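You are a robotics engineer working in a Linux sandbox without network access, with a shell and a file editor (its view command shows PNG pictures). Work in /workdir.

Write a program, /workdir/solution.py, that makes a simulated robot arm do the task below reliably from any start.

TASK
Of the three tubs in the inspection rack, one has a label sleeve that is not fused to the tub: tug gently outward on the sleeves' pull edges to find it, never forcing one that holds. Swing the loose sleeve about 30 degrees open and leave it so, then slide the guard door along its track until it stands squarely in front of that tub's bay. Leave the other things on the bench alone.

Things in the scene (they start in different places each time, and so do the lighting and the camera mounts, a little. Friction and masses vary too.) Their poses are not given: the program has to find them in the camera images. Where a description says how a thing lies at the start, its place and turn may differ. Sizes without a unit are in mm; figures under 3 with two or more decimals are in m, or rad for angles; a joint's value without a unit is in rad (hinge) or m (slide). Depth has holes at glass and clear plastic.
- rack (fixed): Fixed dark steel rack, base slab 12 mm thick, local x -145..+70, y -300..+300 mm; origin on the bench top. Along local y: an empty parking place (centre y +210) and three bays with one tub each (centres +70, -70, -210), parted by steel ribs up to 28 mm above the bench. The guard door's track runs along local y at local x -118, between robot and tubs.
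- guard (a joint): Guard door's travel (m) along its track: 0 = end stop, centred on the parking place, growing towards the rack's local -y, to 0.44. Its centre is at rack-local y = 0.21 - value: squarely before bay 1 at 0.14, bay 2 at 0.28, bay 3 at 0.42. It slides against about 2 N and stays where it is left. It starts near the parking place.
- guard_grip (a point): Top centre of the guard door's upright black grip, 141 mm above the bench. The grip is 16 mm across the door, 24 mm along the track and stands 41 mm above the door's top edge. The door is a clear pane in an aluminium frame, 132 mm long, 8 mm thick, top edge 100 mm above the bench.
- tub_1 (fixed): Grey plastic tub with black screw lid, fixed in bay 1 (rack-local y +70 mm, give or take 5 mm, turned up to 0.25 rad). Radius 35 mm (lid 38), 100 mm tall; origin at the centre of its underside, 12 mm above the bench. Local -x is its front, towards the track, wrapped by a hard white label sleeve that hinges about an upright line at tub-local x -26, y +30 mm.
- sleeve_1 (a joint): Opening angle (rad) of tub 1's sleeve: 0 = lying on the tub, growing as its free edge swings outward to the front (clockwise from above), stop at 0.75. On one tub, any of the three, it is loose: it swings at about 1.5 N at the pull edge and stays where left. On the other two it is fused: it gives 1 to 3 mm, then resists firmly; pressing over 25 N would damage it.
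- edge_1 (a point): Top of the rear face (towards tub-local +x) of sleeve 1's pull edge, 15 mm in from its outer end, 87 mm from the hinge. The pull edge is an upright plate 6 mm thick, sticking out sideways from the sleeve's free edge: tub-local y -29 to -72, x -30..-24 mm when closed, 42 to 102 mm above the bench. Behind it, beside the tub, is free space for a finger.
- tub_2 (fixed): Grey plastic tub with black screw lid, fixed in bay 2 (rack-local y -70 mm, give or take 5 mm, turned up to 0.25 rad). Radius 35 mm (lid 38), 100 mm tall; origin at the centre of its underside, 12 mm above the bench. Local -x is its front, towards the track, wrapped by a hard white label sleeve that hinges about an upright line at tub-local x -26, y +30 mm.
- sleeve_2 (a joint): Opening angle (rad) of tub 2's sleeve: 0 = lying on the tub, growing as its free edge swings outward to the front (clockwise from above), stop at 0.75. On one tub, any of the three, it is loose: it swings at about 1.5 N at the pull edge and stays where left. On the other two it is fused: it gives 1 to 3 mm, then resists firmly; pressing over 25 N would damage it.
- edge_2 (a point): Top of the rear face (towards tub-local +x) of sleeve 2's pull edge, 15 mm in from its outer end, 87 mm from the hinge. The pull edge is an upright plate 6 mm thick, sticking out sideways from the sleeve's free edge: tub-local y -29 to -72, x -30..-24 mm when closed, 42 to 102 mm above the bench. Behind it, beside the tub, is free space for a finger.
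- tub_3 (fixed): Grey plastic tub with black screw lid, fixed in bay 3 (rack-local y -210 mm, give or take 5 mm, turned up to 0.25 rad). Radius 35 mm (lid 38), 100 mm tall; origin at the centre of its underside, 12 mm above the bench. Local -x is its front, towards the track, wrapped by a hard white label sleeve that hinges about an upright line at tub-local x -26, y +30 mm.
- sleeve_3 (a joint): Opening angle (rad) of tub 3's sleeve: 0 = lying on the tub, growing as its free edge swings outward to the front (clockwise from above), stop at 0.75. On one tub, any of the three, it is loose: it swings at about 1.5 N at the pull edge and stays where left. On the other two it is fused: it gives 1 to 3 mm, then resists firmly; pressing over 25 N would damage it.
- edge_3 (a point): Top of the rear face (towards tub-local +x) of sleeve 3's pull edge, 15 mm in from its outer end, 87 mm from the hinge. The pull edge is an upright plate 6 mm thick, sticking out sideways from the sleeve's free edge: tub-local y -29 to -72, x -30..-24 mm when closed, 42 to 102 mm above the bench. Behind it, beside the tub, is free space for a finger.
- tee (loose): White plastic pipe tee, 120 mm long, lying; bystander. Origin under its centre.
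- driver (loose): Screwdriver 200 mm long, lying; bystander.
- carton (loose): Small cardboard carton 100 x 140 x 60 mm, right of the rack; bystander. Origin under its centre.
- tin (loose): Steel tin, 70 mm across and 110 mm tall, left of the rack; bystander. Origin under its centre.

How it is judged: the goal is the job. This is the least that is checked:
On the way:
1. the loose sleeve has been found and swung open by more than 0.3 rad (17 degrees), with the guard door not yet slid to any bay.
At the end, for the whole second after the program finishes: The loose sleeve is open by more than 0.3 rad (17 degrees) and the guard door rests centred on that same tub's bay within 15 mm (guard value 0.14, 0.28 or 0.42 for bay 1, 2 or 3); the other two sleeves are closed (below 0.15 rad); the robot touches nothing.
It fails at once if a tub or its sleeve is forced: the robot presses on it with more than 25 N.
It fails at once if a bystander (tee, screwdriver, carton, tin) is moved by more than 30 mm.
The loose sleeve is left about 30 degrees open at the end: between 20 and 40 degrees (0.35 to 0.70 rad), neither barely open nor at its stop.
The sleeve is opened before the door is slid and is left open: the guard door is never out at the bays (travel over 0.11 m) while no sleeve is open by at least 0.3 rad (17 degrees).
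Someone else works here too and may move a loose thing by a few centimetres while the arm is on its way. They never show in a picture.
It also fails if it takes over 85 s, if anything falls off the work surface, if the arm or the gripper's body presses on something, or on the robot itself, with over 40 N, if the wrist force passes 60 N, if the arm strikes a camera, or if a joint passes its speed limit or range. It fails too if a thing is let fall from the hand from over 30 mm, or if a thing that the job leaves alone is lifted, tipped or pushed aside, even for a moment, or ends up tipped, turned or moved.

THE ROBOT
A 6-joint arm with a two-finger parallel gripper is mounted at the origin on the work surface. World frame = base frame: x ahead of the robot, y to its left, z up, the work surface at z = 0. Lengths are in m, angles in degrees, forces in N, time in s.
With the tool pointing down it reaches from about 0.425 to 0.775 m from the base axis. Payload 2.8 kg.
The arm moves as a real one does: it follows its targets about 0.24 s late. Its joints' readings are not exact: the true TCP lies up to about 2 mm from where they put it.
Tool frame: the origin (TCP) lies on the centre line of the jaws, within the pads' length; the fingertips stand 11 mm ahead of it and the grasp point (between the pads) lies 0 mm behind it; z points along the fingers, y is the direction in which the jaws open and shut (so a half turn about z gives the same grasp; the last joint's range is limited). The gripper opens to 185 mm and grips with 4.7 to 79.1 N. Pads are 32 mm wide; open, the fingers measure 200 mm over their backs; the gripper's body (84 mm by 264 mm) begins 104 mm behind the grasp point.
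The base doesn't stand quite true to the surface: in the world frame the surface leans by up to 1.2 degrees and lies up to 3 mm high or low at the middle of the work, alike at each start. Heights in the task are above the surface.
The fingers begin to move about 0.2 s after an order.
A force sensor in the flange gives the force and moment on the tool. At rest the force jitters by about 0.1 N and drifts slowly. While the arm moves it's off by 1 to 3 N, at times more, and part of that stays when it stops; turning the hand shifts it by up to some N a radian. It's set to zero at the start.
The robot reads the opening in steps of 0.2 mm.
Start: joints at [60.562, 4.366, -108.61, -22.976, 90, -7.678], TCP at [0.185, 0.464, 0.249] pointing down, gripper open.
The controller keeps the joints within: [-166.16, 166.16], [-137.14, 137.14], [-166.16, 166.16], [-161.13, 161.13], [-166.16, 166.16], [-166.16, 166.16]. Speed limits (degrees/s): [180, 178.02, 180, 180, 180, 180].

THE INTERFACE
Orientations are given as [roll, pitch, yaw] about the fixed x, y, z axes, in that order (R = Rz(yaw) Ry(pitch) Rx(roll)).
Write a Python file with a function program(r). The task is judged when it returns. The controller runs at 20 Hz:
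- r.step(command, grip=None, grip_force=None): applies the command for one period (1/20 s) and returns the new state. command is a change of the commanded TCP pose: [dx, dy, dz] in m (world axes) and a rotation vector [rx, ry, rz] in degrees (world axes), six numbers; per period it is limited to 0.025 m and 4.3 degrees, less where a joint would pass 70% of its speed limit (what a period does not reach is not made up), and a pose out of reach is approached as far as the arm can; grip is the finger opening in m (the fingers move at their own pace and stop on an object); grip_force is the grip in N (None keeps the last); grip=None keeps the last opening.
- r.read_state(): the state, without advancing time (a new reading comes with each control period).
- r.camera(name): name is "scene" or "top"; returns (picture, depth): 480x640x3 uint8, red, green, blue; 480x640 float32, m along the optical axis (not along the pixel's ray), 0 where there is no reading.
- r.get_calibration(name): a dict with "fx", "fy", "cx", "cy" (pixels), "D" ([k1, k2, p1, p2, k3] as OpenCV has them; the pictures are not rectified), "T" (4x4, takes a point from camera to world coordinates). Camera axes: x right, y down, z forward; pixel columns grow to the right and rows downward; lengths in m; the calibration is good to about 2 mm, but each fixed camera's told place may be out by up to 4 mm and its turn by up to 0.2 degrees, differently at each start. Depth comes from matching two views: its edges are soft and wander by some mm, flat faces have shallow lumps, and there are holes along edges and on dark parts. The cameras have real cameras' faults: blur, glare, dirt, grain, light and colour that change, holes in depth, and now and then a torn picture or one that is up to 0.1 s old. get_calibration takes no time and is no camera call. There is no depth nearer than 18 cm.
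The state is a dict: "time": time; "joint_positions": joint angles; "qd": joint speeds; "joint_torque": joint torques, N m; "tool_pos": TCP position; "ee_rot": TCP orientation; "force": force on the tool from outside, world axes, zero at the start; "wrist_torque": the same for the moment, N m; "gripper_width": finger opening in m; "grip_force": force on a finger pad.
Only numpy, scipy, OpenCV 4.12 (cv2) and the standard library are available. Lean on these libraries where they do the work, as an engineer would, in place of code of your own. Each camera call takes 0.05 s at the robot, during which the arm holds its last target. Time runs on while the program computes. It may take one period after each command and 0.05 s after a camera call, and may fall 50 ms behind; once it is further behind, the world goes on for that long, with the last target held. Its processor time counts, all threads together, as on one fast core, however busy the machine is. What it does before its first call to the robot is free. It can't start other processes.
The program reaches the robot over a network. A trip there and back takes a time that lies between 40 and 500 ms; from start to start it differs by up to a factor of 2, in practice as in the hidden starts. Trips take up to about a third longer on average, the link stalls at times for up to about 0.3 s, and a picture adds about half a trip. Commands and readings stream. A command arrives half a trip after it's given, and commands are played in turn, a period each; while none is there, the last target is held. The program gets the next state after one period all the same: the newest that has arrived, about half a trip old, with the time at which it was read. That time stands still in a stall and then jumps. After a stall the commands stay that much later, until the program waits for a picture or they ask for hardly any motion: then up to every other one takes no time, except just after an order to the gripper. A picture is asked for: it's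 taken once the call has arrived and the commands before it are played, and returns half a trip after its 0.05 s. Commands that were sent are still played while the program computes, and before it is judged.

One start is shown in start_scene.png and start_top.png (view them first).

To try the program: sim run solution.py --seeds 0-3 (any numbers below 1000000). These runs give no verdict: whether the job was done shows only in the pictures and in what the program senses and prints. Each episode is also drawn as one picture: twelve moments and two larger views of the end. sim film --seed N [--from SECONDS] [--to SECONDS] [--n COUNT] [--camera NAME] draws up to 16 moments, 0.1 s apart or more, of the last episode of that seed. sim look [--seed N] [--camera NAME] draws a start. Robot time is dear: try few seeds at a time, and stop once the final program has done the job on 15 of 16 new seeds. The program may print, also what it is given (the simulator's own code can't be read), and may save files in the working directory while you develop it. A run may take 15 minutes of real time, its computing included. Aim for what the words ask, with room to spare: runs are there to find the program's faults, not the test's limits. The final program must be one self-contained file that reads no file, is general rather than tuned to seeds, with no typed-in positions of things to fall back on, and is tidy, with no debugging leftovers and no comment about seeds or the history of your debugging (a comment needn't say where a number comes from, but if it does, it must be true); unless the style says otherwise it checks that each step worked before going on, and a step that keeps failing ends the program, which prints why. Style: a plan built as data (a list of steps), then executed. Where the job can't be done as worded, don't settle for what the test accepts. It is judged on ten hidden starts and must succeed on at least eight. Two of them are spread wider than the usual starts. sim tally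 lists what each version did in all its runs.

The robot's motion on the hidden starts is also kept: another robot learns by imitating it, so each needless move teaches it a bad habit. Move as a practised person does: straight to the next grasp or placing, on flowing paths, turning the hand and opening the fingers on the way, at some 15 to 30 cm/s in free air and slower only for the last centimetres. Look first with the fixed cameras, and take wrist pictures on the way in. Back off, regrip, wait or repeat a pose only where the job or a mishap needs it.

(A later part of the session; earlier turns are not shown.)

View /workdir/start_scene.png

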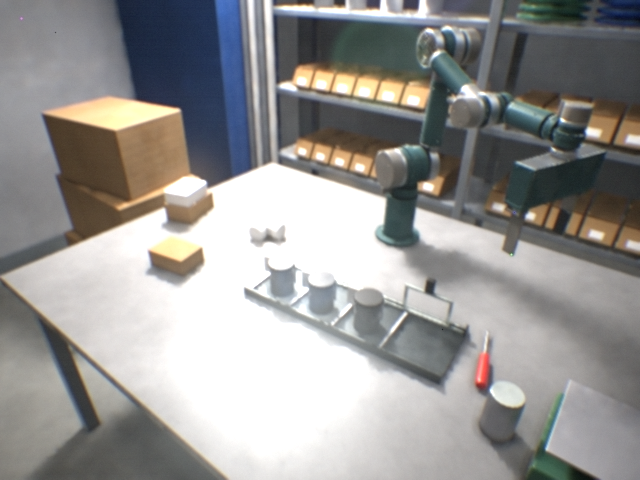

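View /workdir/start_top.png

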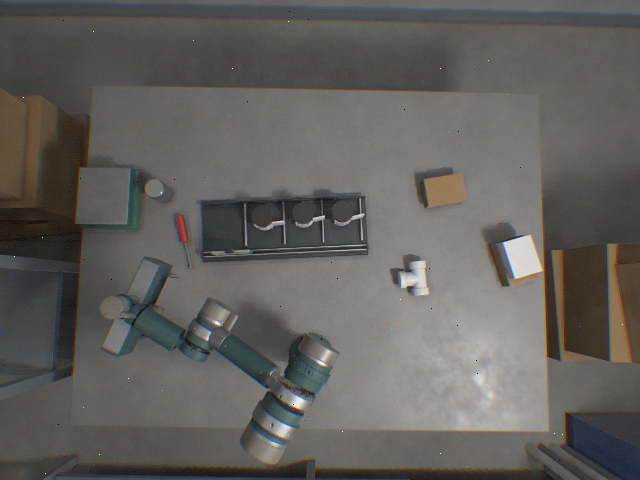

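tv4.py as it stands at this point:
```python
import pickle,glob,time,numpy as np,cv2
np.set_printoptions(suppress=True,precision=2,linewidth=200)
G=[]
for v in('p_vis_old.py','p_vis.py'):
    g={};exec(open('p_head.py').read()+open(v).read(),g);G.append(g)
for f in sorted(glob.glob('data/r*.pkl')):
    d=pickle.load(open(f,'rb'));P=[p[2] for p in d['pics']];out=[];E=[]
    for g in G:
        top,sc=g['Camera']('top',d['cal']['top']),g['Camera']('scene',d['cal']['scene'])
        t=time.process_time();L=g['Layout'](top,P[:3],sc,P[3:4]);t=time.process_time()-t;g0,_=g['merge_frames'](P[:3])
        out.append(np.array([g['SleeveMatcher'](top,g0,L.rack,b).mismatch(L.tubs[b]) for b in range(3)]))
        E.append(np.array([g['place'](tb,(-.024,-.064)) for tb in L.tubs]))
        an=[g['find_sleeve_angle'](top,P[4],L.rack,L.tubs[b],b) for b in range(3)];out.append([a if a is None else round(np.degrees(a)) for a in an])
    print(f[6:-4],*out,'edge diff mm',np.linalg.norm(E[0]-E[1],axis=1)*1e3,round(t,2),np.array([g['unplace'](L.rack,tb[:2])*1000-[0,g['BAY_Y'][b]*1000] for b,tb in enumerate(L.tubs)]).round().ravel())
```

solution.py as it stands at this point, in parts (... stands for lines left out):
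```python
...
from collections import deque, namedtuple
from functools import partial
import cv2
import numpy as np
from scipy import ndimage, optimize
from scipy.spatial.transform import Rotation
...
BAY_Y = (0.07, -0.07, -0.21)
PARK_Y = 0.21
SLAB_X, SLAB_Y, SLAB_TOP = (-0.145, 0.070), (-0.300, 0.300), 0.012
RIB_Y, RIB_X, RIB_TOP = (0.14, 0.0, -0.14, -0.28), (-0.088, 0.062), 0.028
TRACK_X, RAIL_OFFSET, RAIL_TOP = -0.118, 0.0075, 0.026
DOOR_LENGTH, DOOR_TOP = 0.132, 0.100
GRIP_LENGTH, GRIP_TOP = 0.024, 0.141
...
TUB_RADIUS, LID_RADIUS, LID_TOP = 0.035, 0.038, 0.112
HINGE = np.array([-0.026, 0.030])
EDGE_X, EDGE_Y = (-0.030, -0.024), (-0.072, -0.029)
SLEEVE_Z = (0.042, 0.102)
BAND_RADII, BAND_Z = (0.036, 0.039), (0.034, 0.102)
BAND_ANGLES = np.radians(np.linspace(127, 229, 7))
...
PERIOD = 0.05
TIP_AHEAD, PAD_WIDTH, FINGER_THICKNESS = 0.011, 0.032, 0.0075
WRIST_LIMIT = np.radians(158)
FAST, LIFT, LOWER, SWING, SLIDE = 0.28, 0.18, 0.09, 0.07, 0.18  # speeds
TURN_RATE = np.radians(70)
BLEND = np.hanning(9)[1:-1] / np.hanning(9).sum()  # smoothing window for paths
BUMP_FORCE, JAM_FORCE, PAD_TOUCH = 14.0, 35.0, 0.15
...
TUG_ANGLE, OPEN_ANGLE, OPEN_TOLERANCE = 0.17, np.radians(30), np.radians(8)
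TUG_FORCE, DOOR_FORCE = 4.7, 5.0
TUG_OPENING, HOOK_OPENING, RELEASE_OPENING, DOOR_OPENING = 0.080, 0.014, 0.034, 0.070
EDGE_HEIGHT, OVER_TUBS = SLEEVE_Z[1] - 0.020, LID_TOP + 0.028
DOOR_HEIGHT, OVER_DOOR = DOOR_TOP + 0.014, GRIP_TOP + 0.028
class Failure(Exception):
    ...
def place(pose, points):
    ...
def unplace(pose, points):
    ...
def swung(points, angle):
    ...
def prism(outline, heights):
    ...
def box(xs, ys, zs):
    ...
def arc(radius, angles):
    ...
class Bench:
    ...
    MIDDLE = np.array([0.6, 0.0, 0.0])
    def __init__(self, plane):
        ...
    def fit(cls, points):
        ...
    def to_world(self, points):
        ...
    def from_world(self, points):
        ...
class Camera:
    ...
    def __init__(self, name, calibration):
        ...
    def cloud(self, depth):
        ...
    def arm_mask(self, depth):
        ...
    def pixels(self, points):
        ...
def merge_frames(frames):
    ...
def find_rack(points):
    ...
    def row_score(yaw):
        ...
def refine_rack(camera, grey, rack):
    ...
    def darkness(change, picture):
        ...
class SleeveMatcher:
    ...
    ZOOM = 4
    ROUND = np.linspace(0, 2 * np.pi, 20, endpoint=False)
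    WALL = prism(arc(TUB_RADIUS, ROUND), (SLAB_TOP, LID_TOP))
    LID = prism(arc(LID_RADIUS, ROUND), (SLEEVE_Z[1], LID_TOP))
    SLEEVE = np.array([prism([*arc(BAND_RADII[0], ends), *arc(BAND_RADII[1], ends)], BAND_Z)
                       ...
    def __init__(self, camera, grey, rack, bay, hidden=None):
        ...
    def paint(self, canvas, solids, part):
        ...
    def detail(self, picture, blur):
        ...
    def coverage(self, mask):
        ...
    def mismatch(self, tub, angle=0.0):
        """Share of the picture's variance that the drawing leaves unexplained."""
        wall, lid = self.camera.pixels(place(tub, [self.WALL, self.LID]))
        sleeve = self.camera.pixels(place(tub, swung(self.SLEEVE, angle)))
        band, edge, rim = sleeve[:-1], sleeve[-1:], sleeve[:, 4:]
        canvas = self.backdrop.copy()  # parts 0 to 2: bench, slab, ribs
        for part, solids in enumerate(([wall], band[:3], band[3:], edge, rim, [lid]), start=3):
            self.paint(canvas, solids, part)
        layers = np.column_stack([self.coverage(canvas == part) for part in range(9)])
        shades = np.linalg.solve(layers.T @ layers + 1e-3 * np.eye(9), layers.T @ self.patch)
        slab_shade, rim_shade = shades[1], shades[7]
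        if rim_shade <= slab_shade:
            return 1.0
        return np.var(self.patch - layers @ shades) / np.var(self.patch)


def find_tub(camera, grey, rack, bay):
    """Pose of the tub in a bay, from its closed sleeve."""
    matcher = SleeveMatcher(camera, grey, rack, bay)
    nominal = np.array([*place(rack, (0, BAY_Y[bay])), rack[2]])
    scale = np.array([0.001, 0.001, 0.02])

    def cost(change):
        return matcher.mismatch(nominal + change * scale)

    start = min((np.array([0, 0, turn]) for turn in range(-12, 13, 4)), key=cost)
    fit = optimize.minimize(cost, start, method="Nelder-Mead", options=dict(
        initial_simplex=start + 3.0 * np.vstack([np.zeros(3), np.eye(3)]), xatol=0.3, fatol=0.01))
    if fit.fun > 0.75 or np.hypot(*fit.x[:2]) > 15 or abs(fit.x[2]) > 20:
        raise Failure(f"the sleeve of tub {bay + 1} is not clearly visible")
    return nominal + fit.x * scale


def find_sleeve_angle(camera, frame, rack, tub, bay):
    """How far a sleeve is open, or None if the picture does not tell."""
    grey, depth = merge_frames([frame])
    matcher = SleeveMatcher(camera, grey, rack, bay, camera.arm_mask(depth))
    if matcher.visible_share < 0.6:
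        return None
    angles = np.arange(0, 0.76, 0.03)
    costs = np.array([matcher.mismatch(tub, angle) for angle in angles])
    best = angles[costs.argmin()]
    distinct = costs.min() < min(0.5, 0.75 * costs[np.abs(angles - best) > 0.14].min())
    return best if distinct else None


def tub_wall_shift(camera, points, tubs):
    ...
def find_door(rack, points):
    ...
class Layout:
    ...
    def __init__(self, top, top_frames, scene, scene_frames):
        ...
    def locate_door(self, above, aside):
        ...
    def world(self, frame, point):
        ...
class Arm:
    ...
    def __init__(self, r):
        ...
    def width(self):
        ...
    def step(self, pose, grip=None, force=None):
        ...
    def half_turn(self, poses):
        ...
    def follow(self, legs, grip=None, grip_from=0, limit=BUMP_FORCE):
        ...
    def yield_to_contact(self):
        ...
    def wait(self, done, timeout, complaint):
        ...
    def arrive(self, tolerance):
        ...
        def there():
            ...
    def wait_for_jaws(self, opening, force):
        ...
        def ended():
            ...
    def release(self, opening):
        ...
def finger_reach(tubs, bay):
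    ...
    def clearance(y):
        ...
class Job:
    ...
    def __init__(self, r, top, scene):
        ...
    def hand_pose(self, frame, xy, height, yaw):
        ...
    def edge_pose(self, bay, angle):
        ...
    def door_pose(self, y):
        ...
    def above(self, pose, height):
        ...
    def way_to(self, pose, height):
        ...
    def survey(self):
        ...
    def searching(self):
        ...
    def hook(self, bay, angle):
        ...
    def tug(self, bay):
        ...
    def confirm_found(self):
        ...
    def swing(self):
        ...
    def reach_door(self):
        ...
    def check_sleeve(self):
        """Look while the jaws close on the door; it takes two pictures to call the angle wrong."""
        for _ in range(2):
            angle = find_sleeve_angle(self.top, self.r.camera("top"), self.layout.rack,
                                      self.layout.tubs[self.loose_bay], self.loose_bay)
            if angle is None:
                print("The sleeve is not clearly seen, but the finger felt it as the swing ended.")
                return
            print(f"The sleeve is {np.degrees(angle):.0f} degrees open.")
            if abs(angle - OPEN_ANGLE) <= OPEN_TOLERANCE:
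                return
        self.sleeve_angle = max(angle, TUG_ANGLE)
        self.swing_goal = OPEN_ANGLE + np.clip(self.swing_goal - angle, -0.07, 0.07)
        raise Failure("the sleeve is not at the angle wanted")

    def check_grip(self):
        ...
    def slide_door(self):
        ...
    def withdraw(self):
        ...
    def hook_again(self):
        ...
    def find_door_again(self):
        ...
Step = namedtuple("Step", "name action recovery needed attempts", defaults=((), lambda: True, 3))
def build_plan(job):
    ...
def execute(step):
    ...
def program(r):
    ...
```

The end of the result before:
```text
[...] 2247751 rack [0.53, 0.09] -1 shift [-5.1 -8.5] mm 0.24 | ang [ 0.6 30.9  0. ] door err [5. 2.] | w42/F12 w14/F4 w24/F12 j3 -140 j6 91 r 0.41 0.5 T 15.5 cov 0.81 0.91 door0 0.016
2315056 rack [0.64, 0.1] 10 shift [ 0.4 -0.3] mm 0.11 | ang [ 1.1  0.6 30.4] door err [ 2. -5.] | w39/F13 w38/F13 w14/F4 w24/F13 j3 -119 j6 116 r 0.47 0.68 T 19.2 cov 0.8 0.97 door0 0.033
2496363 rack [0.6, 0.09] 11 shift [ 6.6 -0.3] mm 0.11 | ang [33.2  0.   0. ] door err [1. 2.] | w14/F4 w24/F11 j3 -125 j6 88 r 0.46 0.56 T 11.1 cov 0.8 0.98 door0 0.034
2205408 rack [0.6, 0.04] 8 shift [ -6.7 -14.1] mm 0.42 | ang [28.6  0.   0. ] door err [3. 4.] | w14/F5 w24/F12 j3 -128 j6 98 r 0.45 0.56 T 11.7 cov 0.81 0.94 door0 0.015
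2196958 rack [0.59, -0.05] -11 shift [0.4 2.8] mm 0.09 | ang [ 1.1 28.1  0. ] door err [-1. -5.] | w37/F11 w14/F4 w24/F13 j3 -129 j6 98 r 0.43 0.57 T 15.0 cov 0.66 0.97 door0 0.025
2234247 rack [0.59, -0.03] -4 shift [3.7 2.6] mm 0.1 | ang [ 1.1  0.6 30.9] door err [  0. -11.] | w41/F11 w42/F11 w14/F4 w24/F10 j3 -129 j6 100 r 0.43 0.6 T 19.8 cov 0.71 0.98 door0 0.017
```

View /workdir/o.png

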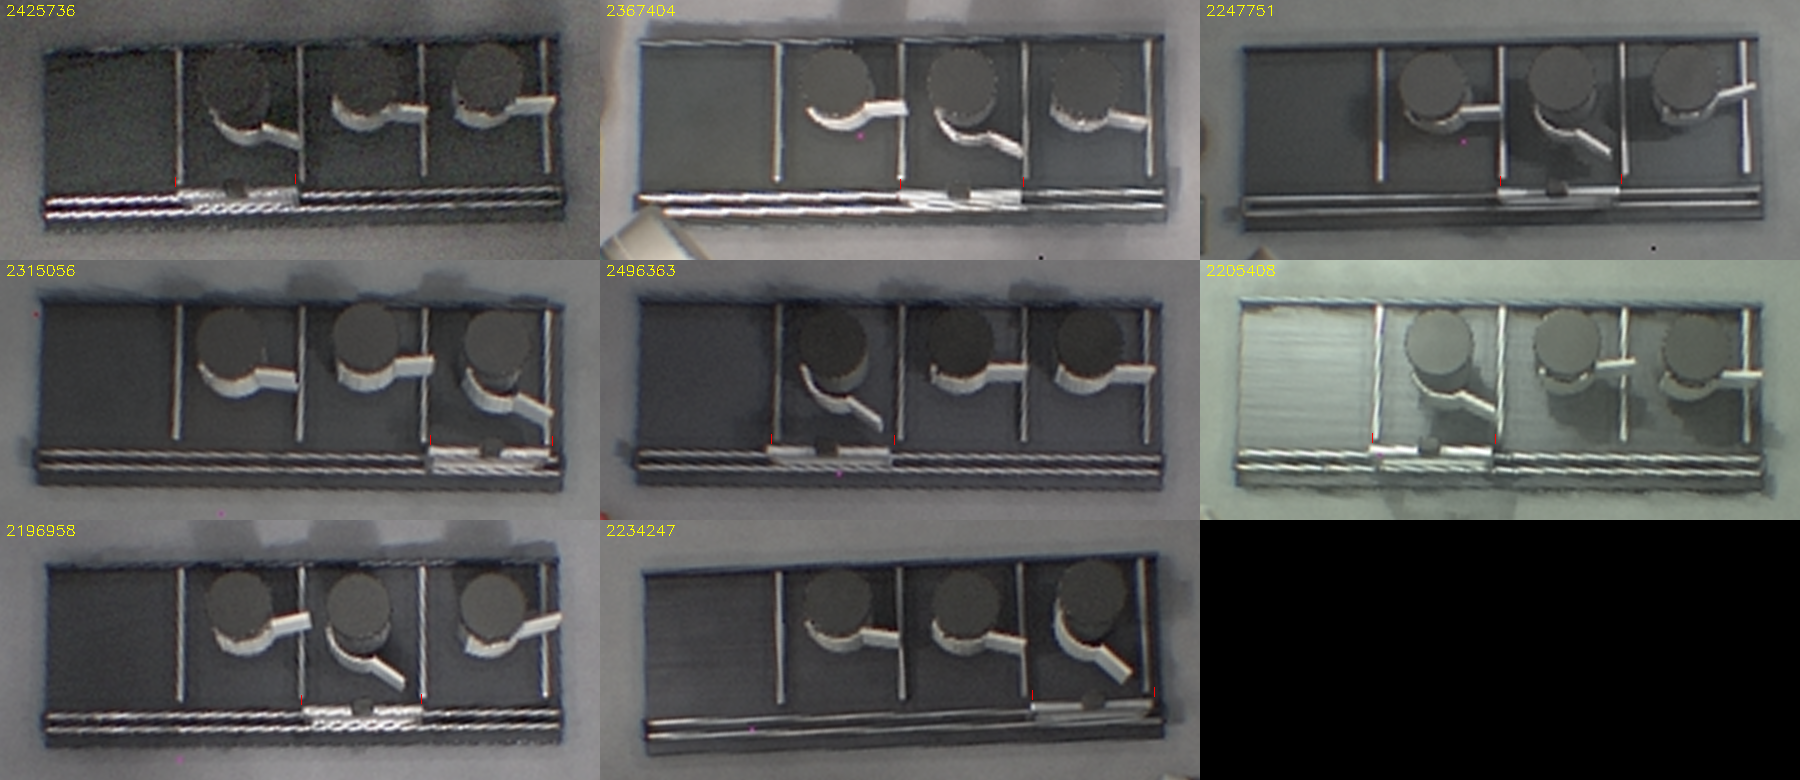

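```bash
cd /workdir; sim run dev.py --seeds 108-115 | grep -v drawn | sed 's/(forces smoothed.*limit)//' | tr '\n' ' ' | sed 's/seed /\nseed /g; s/  */ /g'; echo; python3 ev.py 8
```

View /workdir/o.png

```text

seed 108: ran (15.26 s, 0.35 s of it while the program computed) peaks : {'wrist_N': 11.58, 'joint_speed': 0.49} printed: Sleeve 1 is loose. The sleeve is 34 degrees open. Done: sleeve 1 is open and the door stands before its bay. end time 11.3667 key 2422644 
seed 109: ran (24.24 s, 0.31 s of it while the program computed) peaks : {'wrist_N': 10.44, 'joint_speed': 0.46} printed: Sleeve 1 holds. Sleeve 2 holds. Sleeve 3 is loose. The sleeve is 33 degrees open. Done: sleeve 3 is open and the door stands before its bay. end time 19.5667 key 2307368 
seed 110: ran (14.97 s, 0.31 s of it while the program computed) peaks : {'wrist_N': 9.94, 'joint_speed': 0.48} printed: Sleeve 1 is loose. The sleeve is 34 degrees open. Done: sleeve 1 is open and the door stands before its bay. end time 11.25 key 2312698 
seed 111: ran (24.67 s, 0.23 s of it while the program computed) peaks : {'wrist_N': 10.34, 'joint_speed': 0.43} printed: Sleeve 1 holds. Sleeve 2 holds. Sleeve 3 is loose. The sleeve is 31 degrees open. Done: sleeve 3 is open and the door stands before its bay. end time 19.8667 key 2537981 
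seed 112: ran (19.65 s, 0.2 s of it while the program computed) peaks : {'wrist_N': 11.04, 'joint_speed': 0.54} printed: Sleeve 1 holds. Sleeve 2 is loose. The sleeve is 29 degrees open. Done: sleeve 2 is open and the door stands before its bay. end time 15.4583 key 2212948 
seed 113: ran (23.41 s, 0.21 s of it while the program computed) peaks : {'wrist_N': 10.29, 'joint_speed': 0.45} printed: Sleeve 1 holds. Sleeve 2 holds. Sleeve 3 is loose. The sleeve is 31 degrees open. Done: sleeve 3 is open and the door stands before its bay. end time 18.9083 key 2260441 
seed 114: ran (15.67 s, 0.33 s of it while the program computed) peaks : {'wrist_N': 9.9, 'joint_speed': 0.5} printed: Sleeve 1 is loose. The sleeve is 31 degrees open. Done: sleeve 1 is open and the door stands before its bay. end time 11.675 key 2539961 
seed 115: ran (15.42 s, 0.38 s of it while the program computed) peaks : {'wrist_N': 10.42, 'joint_speed': 0.52} printed: Sleeve 1 is loose. The sleeve is 28 degrees open. Done: sleeve 1 is open and the door stands before its bay. end time 11.4583 key 2186496 8 run 
2422644 rack [0.59, -0.08] 2 shift [-5.6  3.7] mm 0.45 | ang [37.8  0.   0. ] door err [21.  1.] | w14/F4 w24/F12 j3 -130 j6 105 r 0.42 0.56 T 11.4 cov 0.71 0.77 door0 0.042
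2312698 rack [0.58, 0.05] -11 shift [8.2 2.5] mm 0.21 | ang [35.  0.  0.] door err [4. 5.] | w14/F4 w24/F11 j3 -125 j6 78 r 0.45 0.55 T 11.2 cov 0.74 0.97 door0 0.044
2537981 rack [0.55, -0.16] -21 shift [-0.4  6.3] mm 0.13 | ang [ 1.1  1.1 31.5] door err [ 0. nan] | w43/F14 w43/F12 w14/F4 w24/F12 j3 -133 j6 124 r 0.39 0.59 T 19.9 cov 0.79 1.0 door0 0.026
2307368 rack [0.51, -0.1] -15 shift [ 0.8 11.8] mm 0.15 | ang [ 0.6  0.6 32.7] door err [0. 2.] | w48/F13 w48/F13 w14/F4 w24/F12 j3 -143 j6 124 r 0.38 0.54 T 19.6 cov 0.77 0.92 door0 0.038
2212948 rack [0.56, 0.01] -15 shift [ 4.1 -5.5] mm 0.32 | ang [ 5.7 29.8  0. ] door err [11.  8.] | w24/F11 w14/F3 w24/F11 j3 -136 j6 99 r 0.43 0.54 T 15.5 cov 0.85 0.94 door0 0.029
2539961 rack [0.56, -0.1] -15 shift [ 3.7 11.5] mm 0.18 | ang [31.5  0.   0. ] door err [5. 2.] | w14/F4 w24/F11 j3 -131 j6 83 r 0.41 0.53 T 11.7 cov 0.61 0.94 door0 0.031
2260441 rack [0.54, 0.04] 6 shift [-6.5 -3.5] mm 0.07 | ang [ 1.1  1.1 31.5] door err [ 3. -5.] | w43/F11 w41/F10 w14/F5 w24/F10 j3 -139 j6 126 r 0.42 0.58 T 18.9 cov 0.85 0.88 door0 0.044
2186496 rack [0.5, -0.09] -9 shift [ 2.2 -7.1] mm 0.24 | ang [28.1  0.   0. ] door err [2. 3.] | w14/F4 w24/F12 j3 -143 j6 91 r 0.37 0.5 T 11.5 cov 0.79 0.79 door0 0.035
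```

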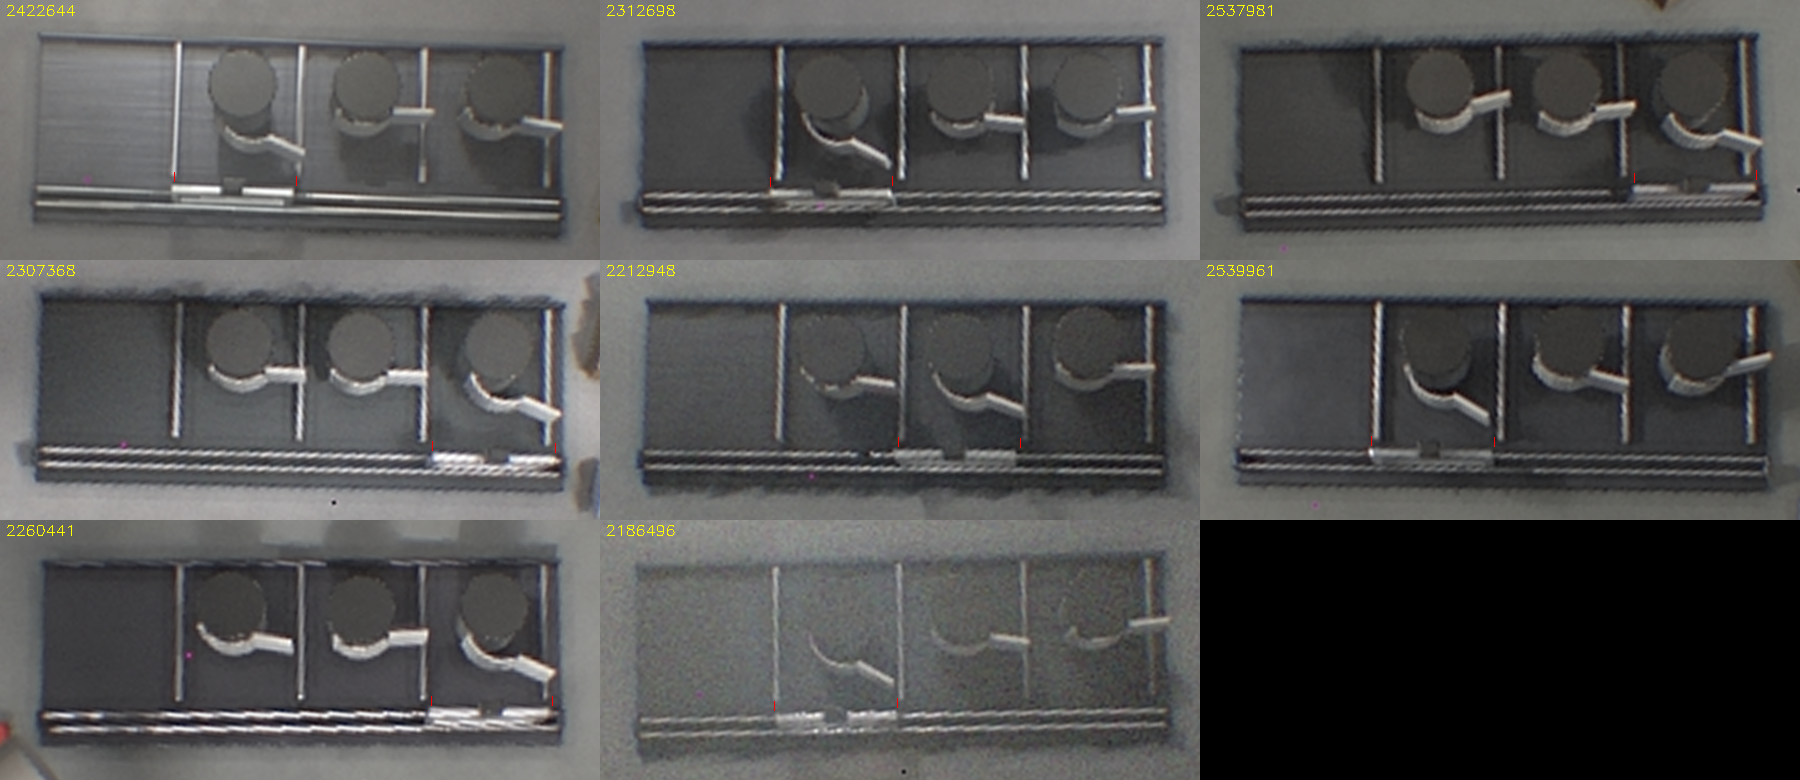

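```bash
cd /workdir; cat > tv5.py <<'E'
import pickle,glob,time,sys
exec(open(sys.argv[1]).read())
rows=[]
for k in sys.argv[2:]:
    d=pickle.load(open(f'data/r{k}.pkl','rb'));P=[p[2] for p in d['pics']]
    top,sc=Camera('top',d['cal']['top']),Camera('scene',d['cal']['scene'])
    L=Layout(top,P[:3],sc,P[3:4])
    grey,_=merge_frames(P[:3]);Z=10
    I=cv2.cvtColor(np.uint8(np.clip(cv2.resize(grey,None,fx=Z,fy=Z,interpolation=cv2.INTER_CUBIC)*1.3,0,255)),cv2.COLOR_GRAY2BGR)
    def dr(P,c):cv2.polylines(I,[cv2.convexHull(np.int32((top.pixels(P)+.5)*Z))],True,c,1)
    for b,tb in enumerate(L.tubs):
        print(k,(unplace(L.rack,tb[:2])*1000-[0,BAY_Y[b]*1000]).round(1),round(tb[2]-L.rack[2],3),round(SleeveMatcher(top,grey,L.rack,b).mismatch(tb),3))
        dr(place(tb,SleeveMatcher.LID),(0,255,0))
        dr(place(tb,SleeveMatcher.SLEEVE[-1]),(0,0,255));dr(place(tb,SleeveMatcher.SLEEVE[-1][4:]),(0,0,255))
    u,v=np.int32(top.pixels(place(L.rack,np.array([[-.02,-.08,0.07]])))[0]*Z)
    M=cv2.getRotationMatrix2D((float(u),float(v)),-np.degrees(L.rack[2]),1);M[:,2]+=[750-u,170-v]
    rows.append(cv2.warpAffine(I,M,(1500,320)))
cv2.imwrite('o.png',np.vstack(rows))
E
python3 tv5.py solution.py 2212948 2422644 2205408 2138201 2186496
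```

View /workdir/o.png

```text
2212948 [-3.6 -0.4] -0.03 0.322
2212948 [-6.   1.6] 0.23 0.168
2212948 [2.1 3.2] 0.069 0.125
2422644 [ 1.8 -5.4] 0.118 0.446
2422644 [-3.4  2.6] 0.081 0.326
2422644 [-3.1 -4.2] -0.101 0.209
2205408 [-5.1 -3.6] 0.094 0.417
2205408 [-2.3 -1.8] 0.18 0.356
2205408 [-7.3 -1.1] 0.083 0.231
2138201 [-5.7  4.3] 0.209 0.408
2138201 [-0.6 -0.6] -0.04 0.235
2138201 [-6.1  0.9] 0.079 0.135
2186496 [-9.7 -3.1] 0.021 0.202
2186496 [-7.9 -1.5] -0.078 0.239
2186496 [-2.3 -3.6] 0.122 0.217
```

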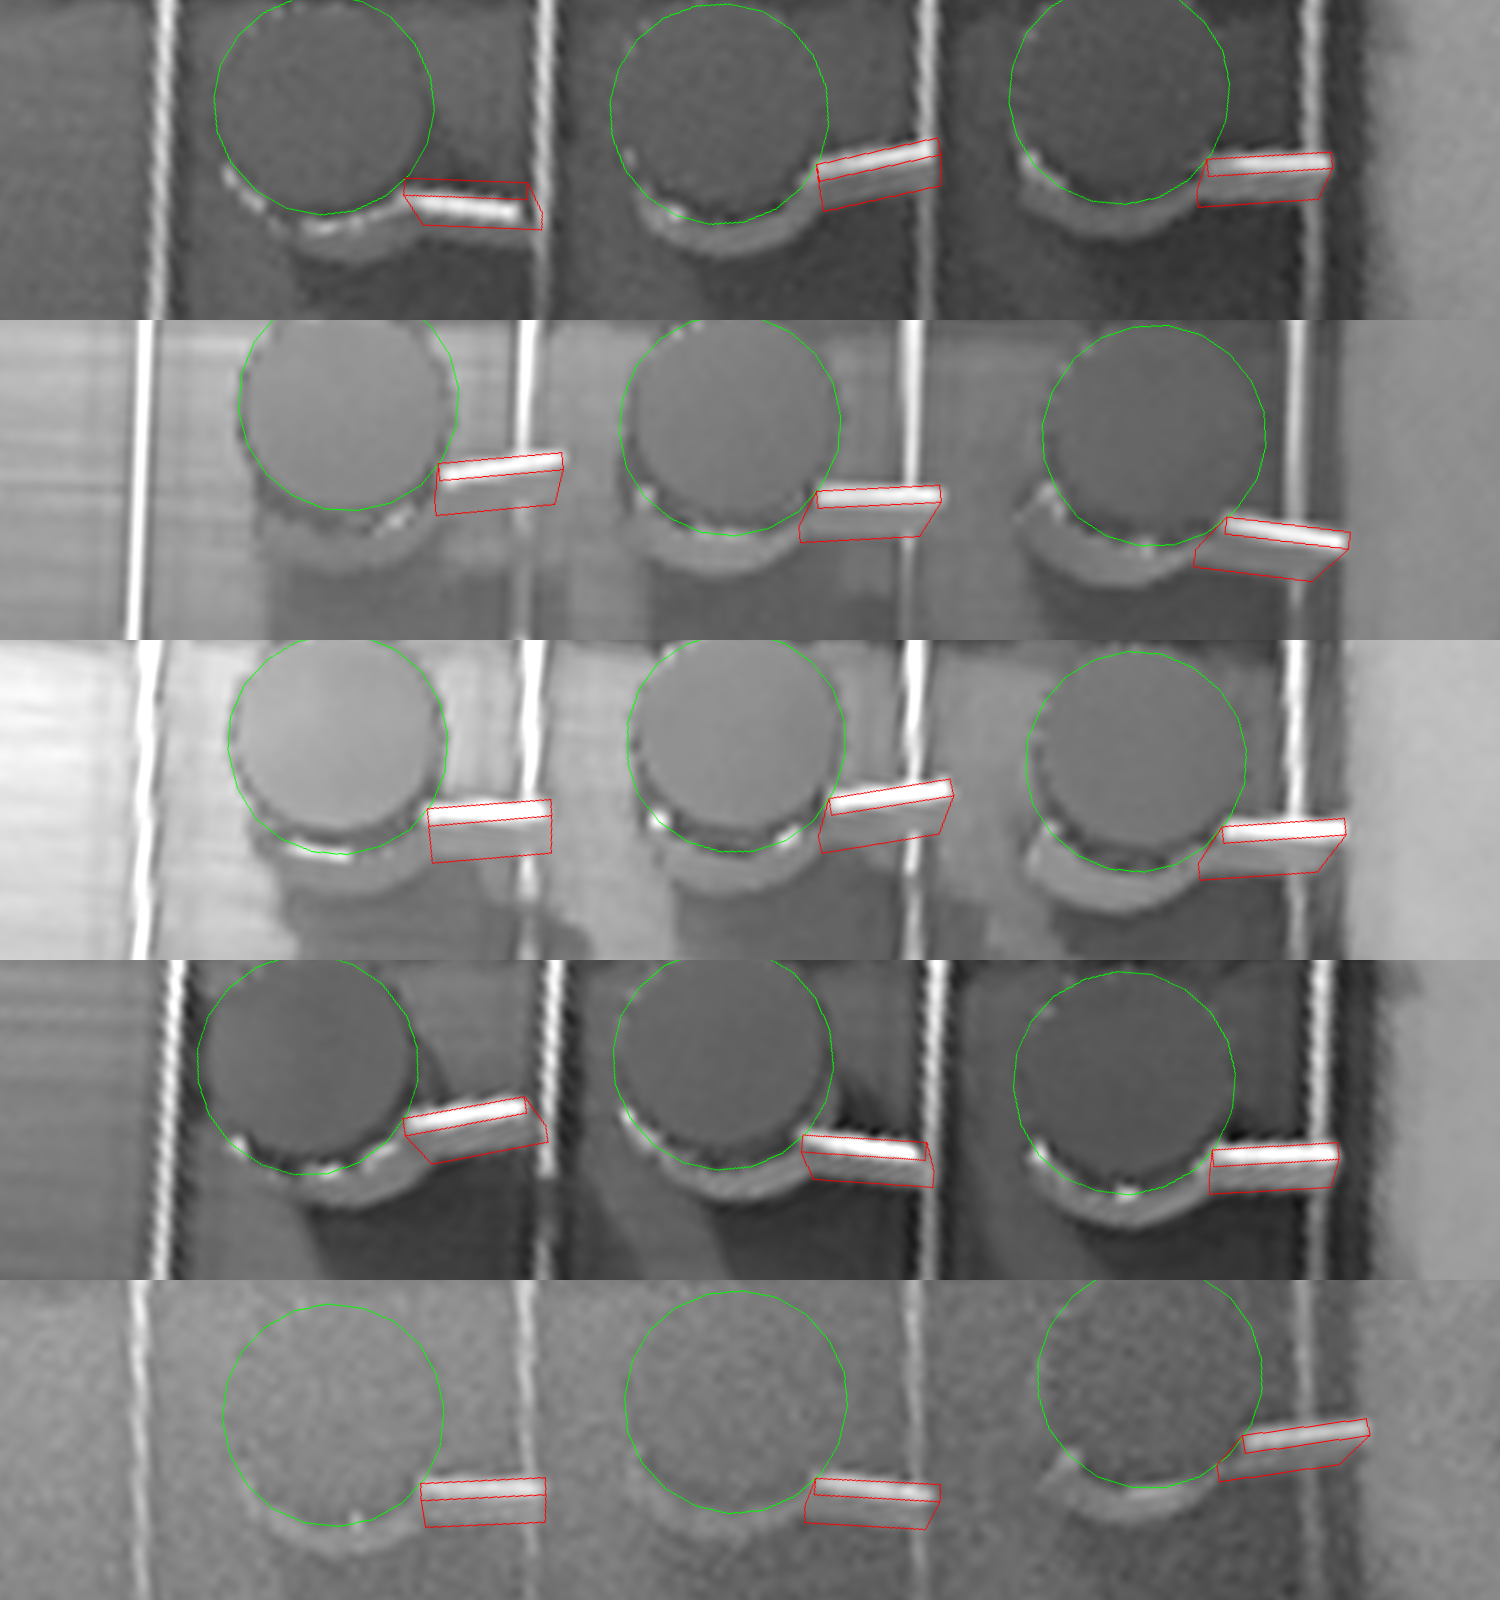

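```bash
cd /workdir; cp solution.py sol_v1.py; python3 - <<'E'
s=open('solution.py').read()
def rep(a,b):
    global s
    assert a in s,a
    s=s.replace(a,b)
a=s.index('        band, edge, rim =');b=s.index('def find_tub')
s=s[:a]+'''        band, edge = sleeve[:-1], sleeve[-1:]
        lid_top = lid[len(self.ROUND):]
        parts = ([wall], band[:3], band[3:], band[:, 4:], edge, edge[:, 4:], [lid], [lid_top])
        canvas = self.backdrop.copy()  # parts 0 to 2: bench, slab, ribs
        for part, solids in enumerate(parts, start=3):
            self.paint(canvas, solids, part)
        layers = np.column_stack([self.coverage(canvas == part) for part in range(3 + len(parts))])
        shades, residual = self.fit_shades(layers)
        if shades[self.EDGE_TOP] < shades[self.EDGE_SIDE]:  # light from above rules this out
            both = [self.EDGE_TOP, self.EDGE_SIDE]
            layers[:, both] = layers[:, both].sum(axis=1, keepdims=True)
            shades, residual = self.fit_shades(layers)
        return np.var(residual) / np.var(self.patch)

    def fit_shades(self, layers):
        damping = 1e-3 * np.eye(layers.shape[1])
        shades = np.linalg.solve(layers.T @ layers + damping, layers.T @ self.patch)
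        return shades, self.patch - layers @ shades


'''+s[b:]
rep('''    ZOOM = 4
''','''    ZOOM = 4
    EDGE_SIDE, EDGE_TOP = 7, 8  # part numbers of the pull edge's faces
''')
a=s.index('    start = min((np.array([0, 0, turn])');b=s.index('    if fit.fun > 0.75')
s=s[:a]+'''    def refine(start):
        simplex = start + 3.0 * np.vstack([np.zeros(3), np.eye(3)])
        return optimize.minimize(cost, start, method="Nelder-Mead",
                                 options=dict(initial_simplex=simplex, xatol=0.4, fatol=0.01))

    starts = [min((np.array([x, 0, turn]) for turn in range(-12, 13, 3)), key=cost)
              for x in (-5, 2)]
    fit = min(map(refine, starts), key=lambda fit: fit.fun)
'''+s[b:]
open('solution.py','w').write(s)
E
cat > tv6.py <<'E'
import pickle,glob,time,sys,numpy as np
np.set_printoptions(suppress=True,precision=1,linewidth=200)
G=[]
for v in sys.argv[1:]:
    g={};exec(open(v).read(),g);G.append(g)
RES=[[] for _ in G];TT=[[] for _ in G]
for f in sorted(glob.glob('data/r*.pkl')):
    d=pickle.load(open(f,'rb'));P=[p[2] for p in d['pics']];out=[];C=[];last=None
    for c,gr,s in d['log']:
        if gr==.014 and s['grip_force']>4 and s['gripper_width']>.02:last=s
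        elif last is not None and gr!=.014:C.append(last);last=None
    E=[]
    for k,g in enumerate(G):
        top,sc=g['Camera']('top',d['cal']['top']),g['Camera']('scene',d['cal']['scene'])
        t=time.process_time();L=g['Layout'](top,P[:3],sc,P[3:4]);TT[k].append(time.process_time()-t);g0,_=g['merge_frames'](P[:3]);res=[]
        for b,s in enumerate(C):
            a=np.radians(s['ee_rot'][2]-90);n=np.array([np.cos(a),np.sin(a)])
            res.append(((s['tool_pos'][:2]-L.world(L.tubs[b],(-.024,-.072,.09))[:2])@n+s['gripper_width']/2)*1e3)
        RES[k]+=res;E.append(np.array([g['place'](tb,(-.024,-.064)) for tb in L.tubs]))
        ge,_=g['merge_frames'](d['end']['top']);A=np.arange(0,.76,.01)
        an=[np.degrees(A[np.argmin([m.mismatch(L.tubs[b],a) for a in A])]) for b in range(3) for m in [g['SleeveMatcher'](top,ge,L.rack,b)]]
        b=int(np.argmax(an));ck=g['find_sleeve_angle'](top,P[4],L.rack,L.tubs[b],b)
        out+=['|',np.array(res),round(max(g['SleeveMatcher'](top,g0,L.rack,b).mismatch(L.tubs[b]) for b in range(3)),2),np.array(an),ck and round(np.degrees(ck))]
    print(f[6:-4],*out,'d',np.linalg.norm(E[0]-E[-1],axis=1)*1e3)
for r,t in zip(RES,TT):print(np.mean(r),np.std(r),min(r),max(r),np.mean(t))
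E
OMP_NUM_THREADS=1 python3 tv6.py sol_v1.py solution.py; python3 tv5.py solution.py 2212948 2422644 2205408 2138201 2186496
```

View /workdir/o.png

```text
2138201 | [ 0.7 -1.6] 0.41 [ 0.6  0.6 32.1] 33 | [1.7 0.4] 0.39 [ 1.1  1.1 31.5] 31 d [0.3 1.3 0.6]
2165971 | [] 0.09 [33.8  0.   0. ] 34 | [] 0.07 [33.2  0.   0. ] 33 d [0.4 0.2 0.1]
2172631 | [-0.3  0.1] 0.1 [ 0.6  1.1 32.7] 33 | [-0.9  0.3] 0.09 [ 1.1  1.1 32.7] 33 d [1.4 0.4 0.2]
2186496 | [] 0.24 [28.1  0.   0. ] 28 | [] 0.19 [27.5  0.   0. ] 28 d [0.6 2.1 0.3]
2196958 | [-4.7] 0.09 [ 1.1 28.1  0. ] 29 | [-3.4] 0.09 [ 1.1 28.1  0. ] 28 d [0.7 0.2 0.6]
2205408 | [] 0.42 [28.6  0.   0. ] 29 | [] 0.38 [27.5  0.   0. ] 28 d [1.6 0.2 1.2]
2212948 | [-11.1] 0.32 [ 5.7 29.8  0. ] 29 | [-3.1] 0.19 [ 1.1 29.2  0. ] 29 d [7.4 1.1 0.6]
2234247 | [-2.5 -2.1] 0.1 [ 1.1  0.6 30.9] 31 | [-2.6 -2.3] 0.09 [ 1.1  1.1 30.4] 31 d [0.2 0.5 0. ]
2247751 | [-2.2] 0.24 [ 0.6 30.9  0. ] 31 | [0.2] 0.23 [ 0.6 29.8  0. ] 29 d [0.6 1.1 0.6]
2254714 | [-4.5] 0.11 [ 1.1 30.9  0. ] 31 | [-5.] 0.1 [ 1.1 30.4  0. ] 29 d [0.6 0.4 0.3]
2260441 | [-1.5 -2.4] 0.07 [ 1.1  1.1 31.5] 31 | [-1.5 -1.2] 0.07 [ 1.1  0.6 31.5] 31 d [0.2 1.2 0.3]
2262868 | [-2.9 -3.1] 0.11 [ 1.1  0.6 30.9] 31 | [-2.8 -3.2] 0.11 [ 0.6  1.1 30.4] 31 d [0.9 0.2 0.5]
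2307368 | [0.8 0.7] 0.15 [ 0.6  0.6 32.7] 33 | [0.9 1. ] 0.14 [ 0.6  1.1 32.1] 33 d [0.2 0.4 0.9]
2312698 | [] 0.21 [35.  0.  0.] 34 | [] 0.2 [34.4  0.   0. ] 34 d [0.8 0.3 1. ]
2315056 | [-3.8 -4.2] 0.11 [ 1.1  0.6 30.4] 31 | [-4.  -3.8] 0.11 [ 1.7  0.6 29.8] 29 d [0.6 0.3 0.6]
2315248 | [] 0.08 [30.9  0.   0. ] 31 | [] 0.07 [30.9  0.   0. ] 31 d [0.1 0.1 0.2]
2367404 | [-1.7] 0.1 [ 1.1 32.7  0.6] 33 | [-2.] 0.1 [ 0.6 32.1  0.6] 33 d [0.5 0.3 1.2]
2395558 | [-4.8] 0.19 [ 1.1 30.9  0. ] 31 | [-3.] 0.19 [ 0.6 30.4  0. ] 31 d [0.9 0.1 0.5]
2422644 | [] 0.45 [37.8  0.   0. ] 34 | [] 0.32 [34.4  0.   0. ] 34 d [1.  0.7 0.8]
2425736 | [] 0.09 [31.5  0.   0. ] 31 | [] 0.08 [30.9  0.   0. ] 31 d [0.4 0.4 0.3]
2475282 | [-6.8] 0.14 [ 1.1 29.8  0. ] 29 | [-6.8] 0.13 [ 1.1 28.6  0. ] 29 d [0.1 0.8 0.5]
2496363 | [] 0.11 [33.2  0.   0. ] 33 | [] 0.11 [33.2  0.   0. ] 33 d [0.2 0.4 0.1]
2535274 | [] 0.16 [34.4  0.   0. ] 17 | [] 0.15 [33.2  0.   0. ] 17 d [1.8 0.4 0.3]
2537981 | [-1.7 -1.7] 0.13 [ 1.1  1.1 31.5] 31 | [-0.6 -0.6] 0.12 [ 1.1  1.1 31.5] 31 d [0.7 0.8 0.6]
2539961 | [] 0.18 [31.5  0.   0. ] 31 | [] 0.17 [30.9  0.   0. ] 31 d [0.2 0.1 0.3]
-2.659672049728687 2.6157888188407816 -11.060789452156154 0.7825584930487781 0.27854317911999965
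-1.834556360316109 2.066168984558384 -6.7816156297043975 1.6584840403814396 0.4094818539599998
2212948 [-6.8  0.4] -0.091 0.19
2212948 [-3.8  2. ] 0.186 0.141
2212948 [4.1 1.9] 0.036 0.107
2422644 [-3.2 -4. ] 0.208 0.323
2422644 [-1.2  1.3] 0.039 0.289
2422644 [-1.1 -5.1] -0.144 0.173
2205408 [-2.2 -3.4] 0.037 0.376
2205408 [ 1.4 -2.4] 0.123 0.296
2205408 [-4.5 -3.2] 0.033 0.187
2138201 [-3.6  4. ] 0.181 0.388
2138201 [ 1.5 -0.5] -0.081 0.215
2138201 [-4.3 -0.2] 0.047 0.123
2186496 [-7.2 -4.3] -0.027 0.168
2186496 [-4.5 -1.3] -0.14 0.153
2186496 [-0.3 -4.4] 0.087 0.187
```

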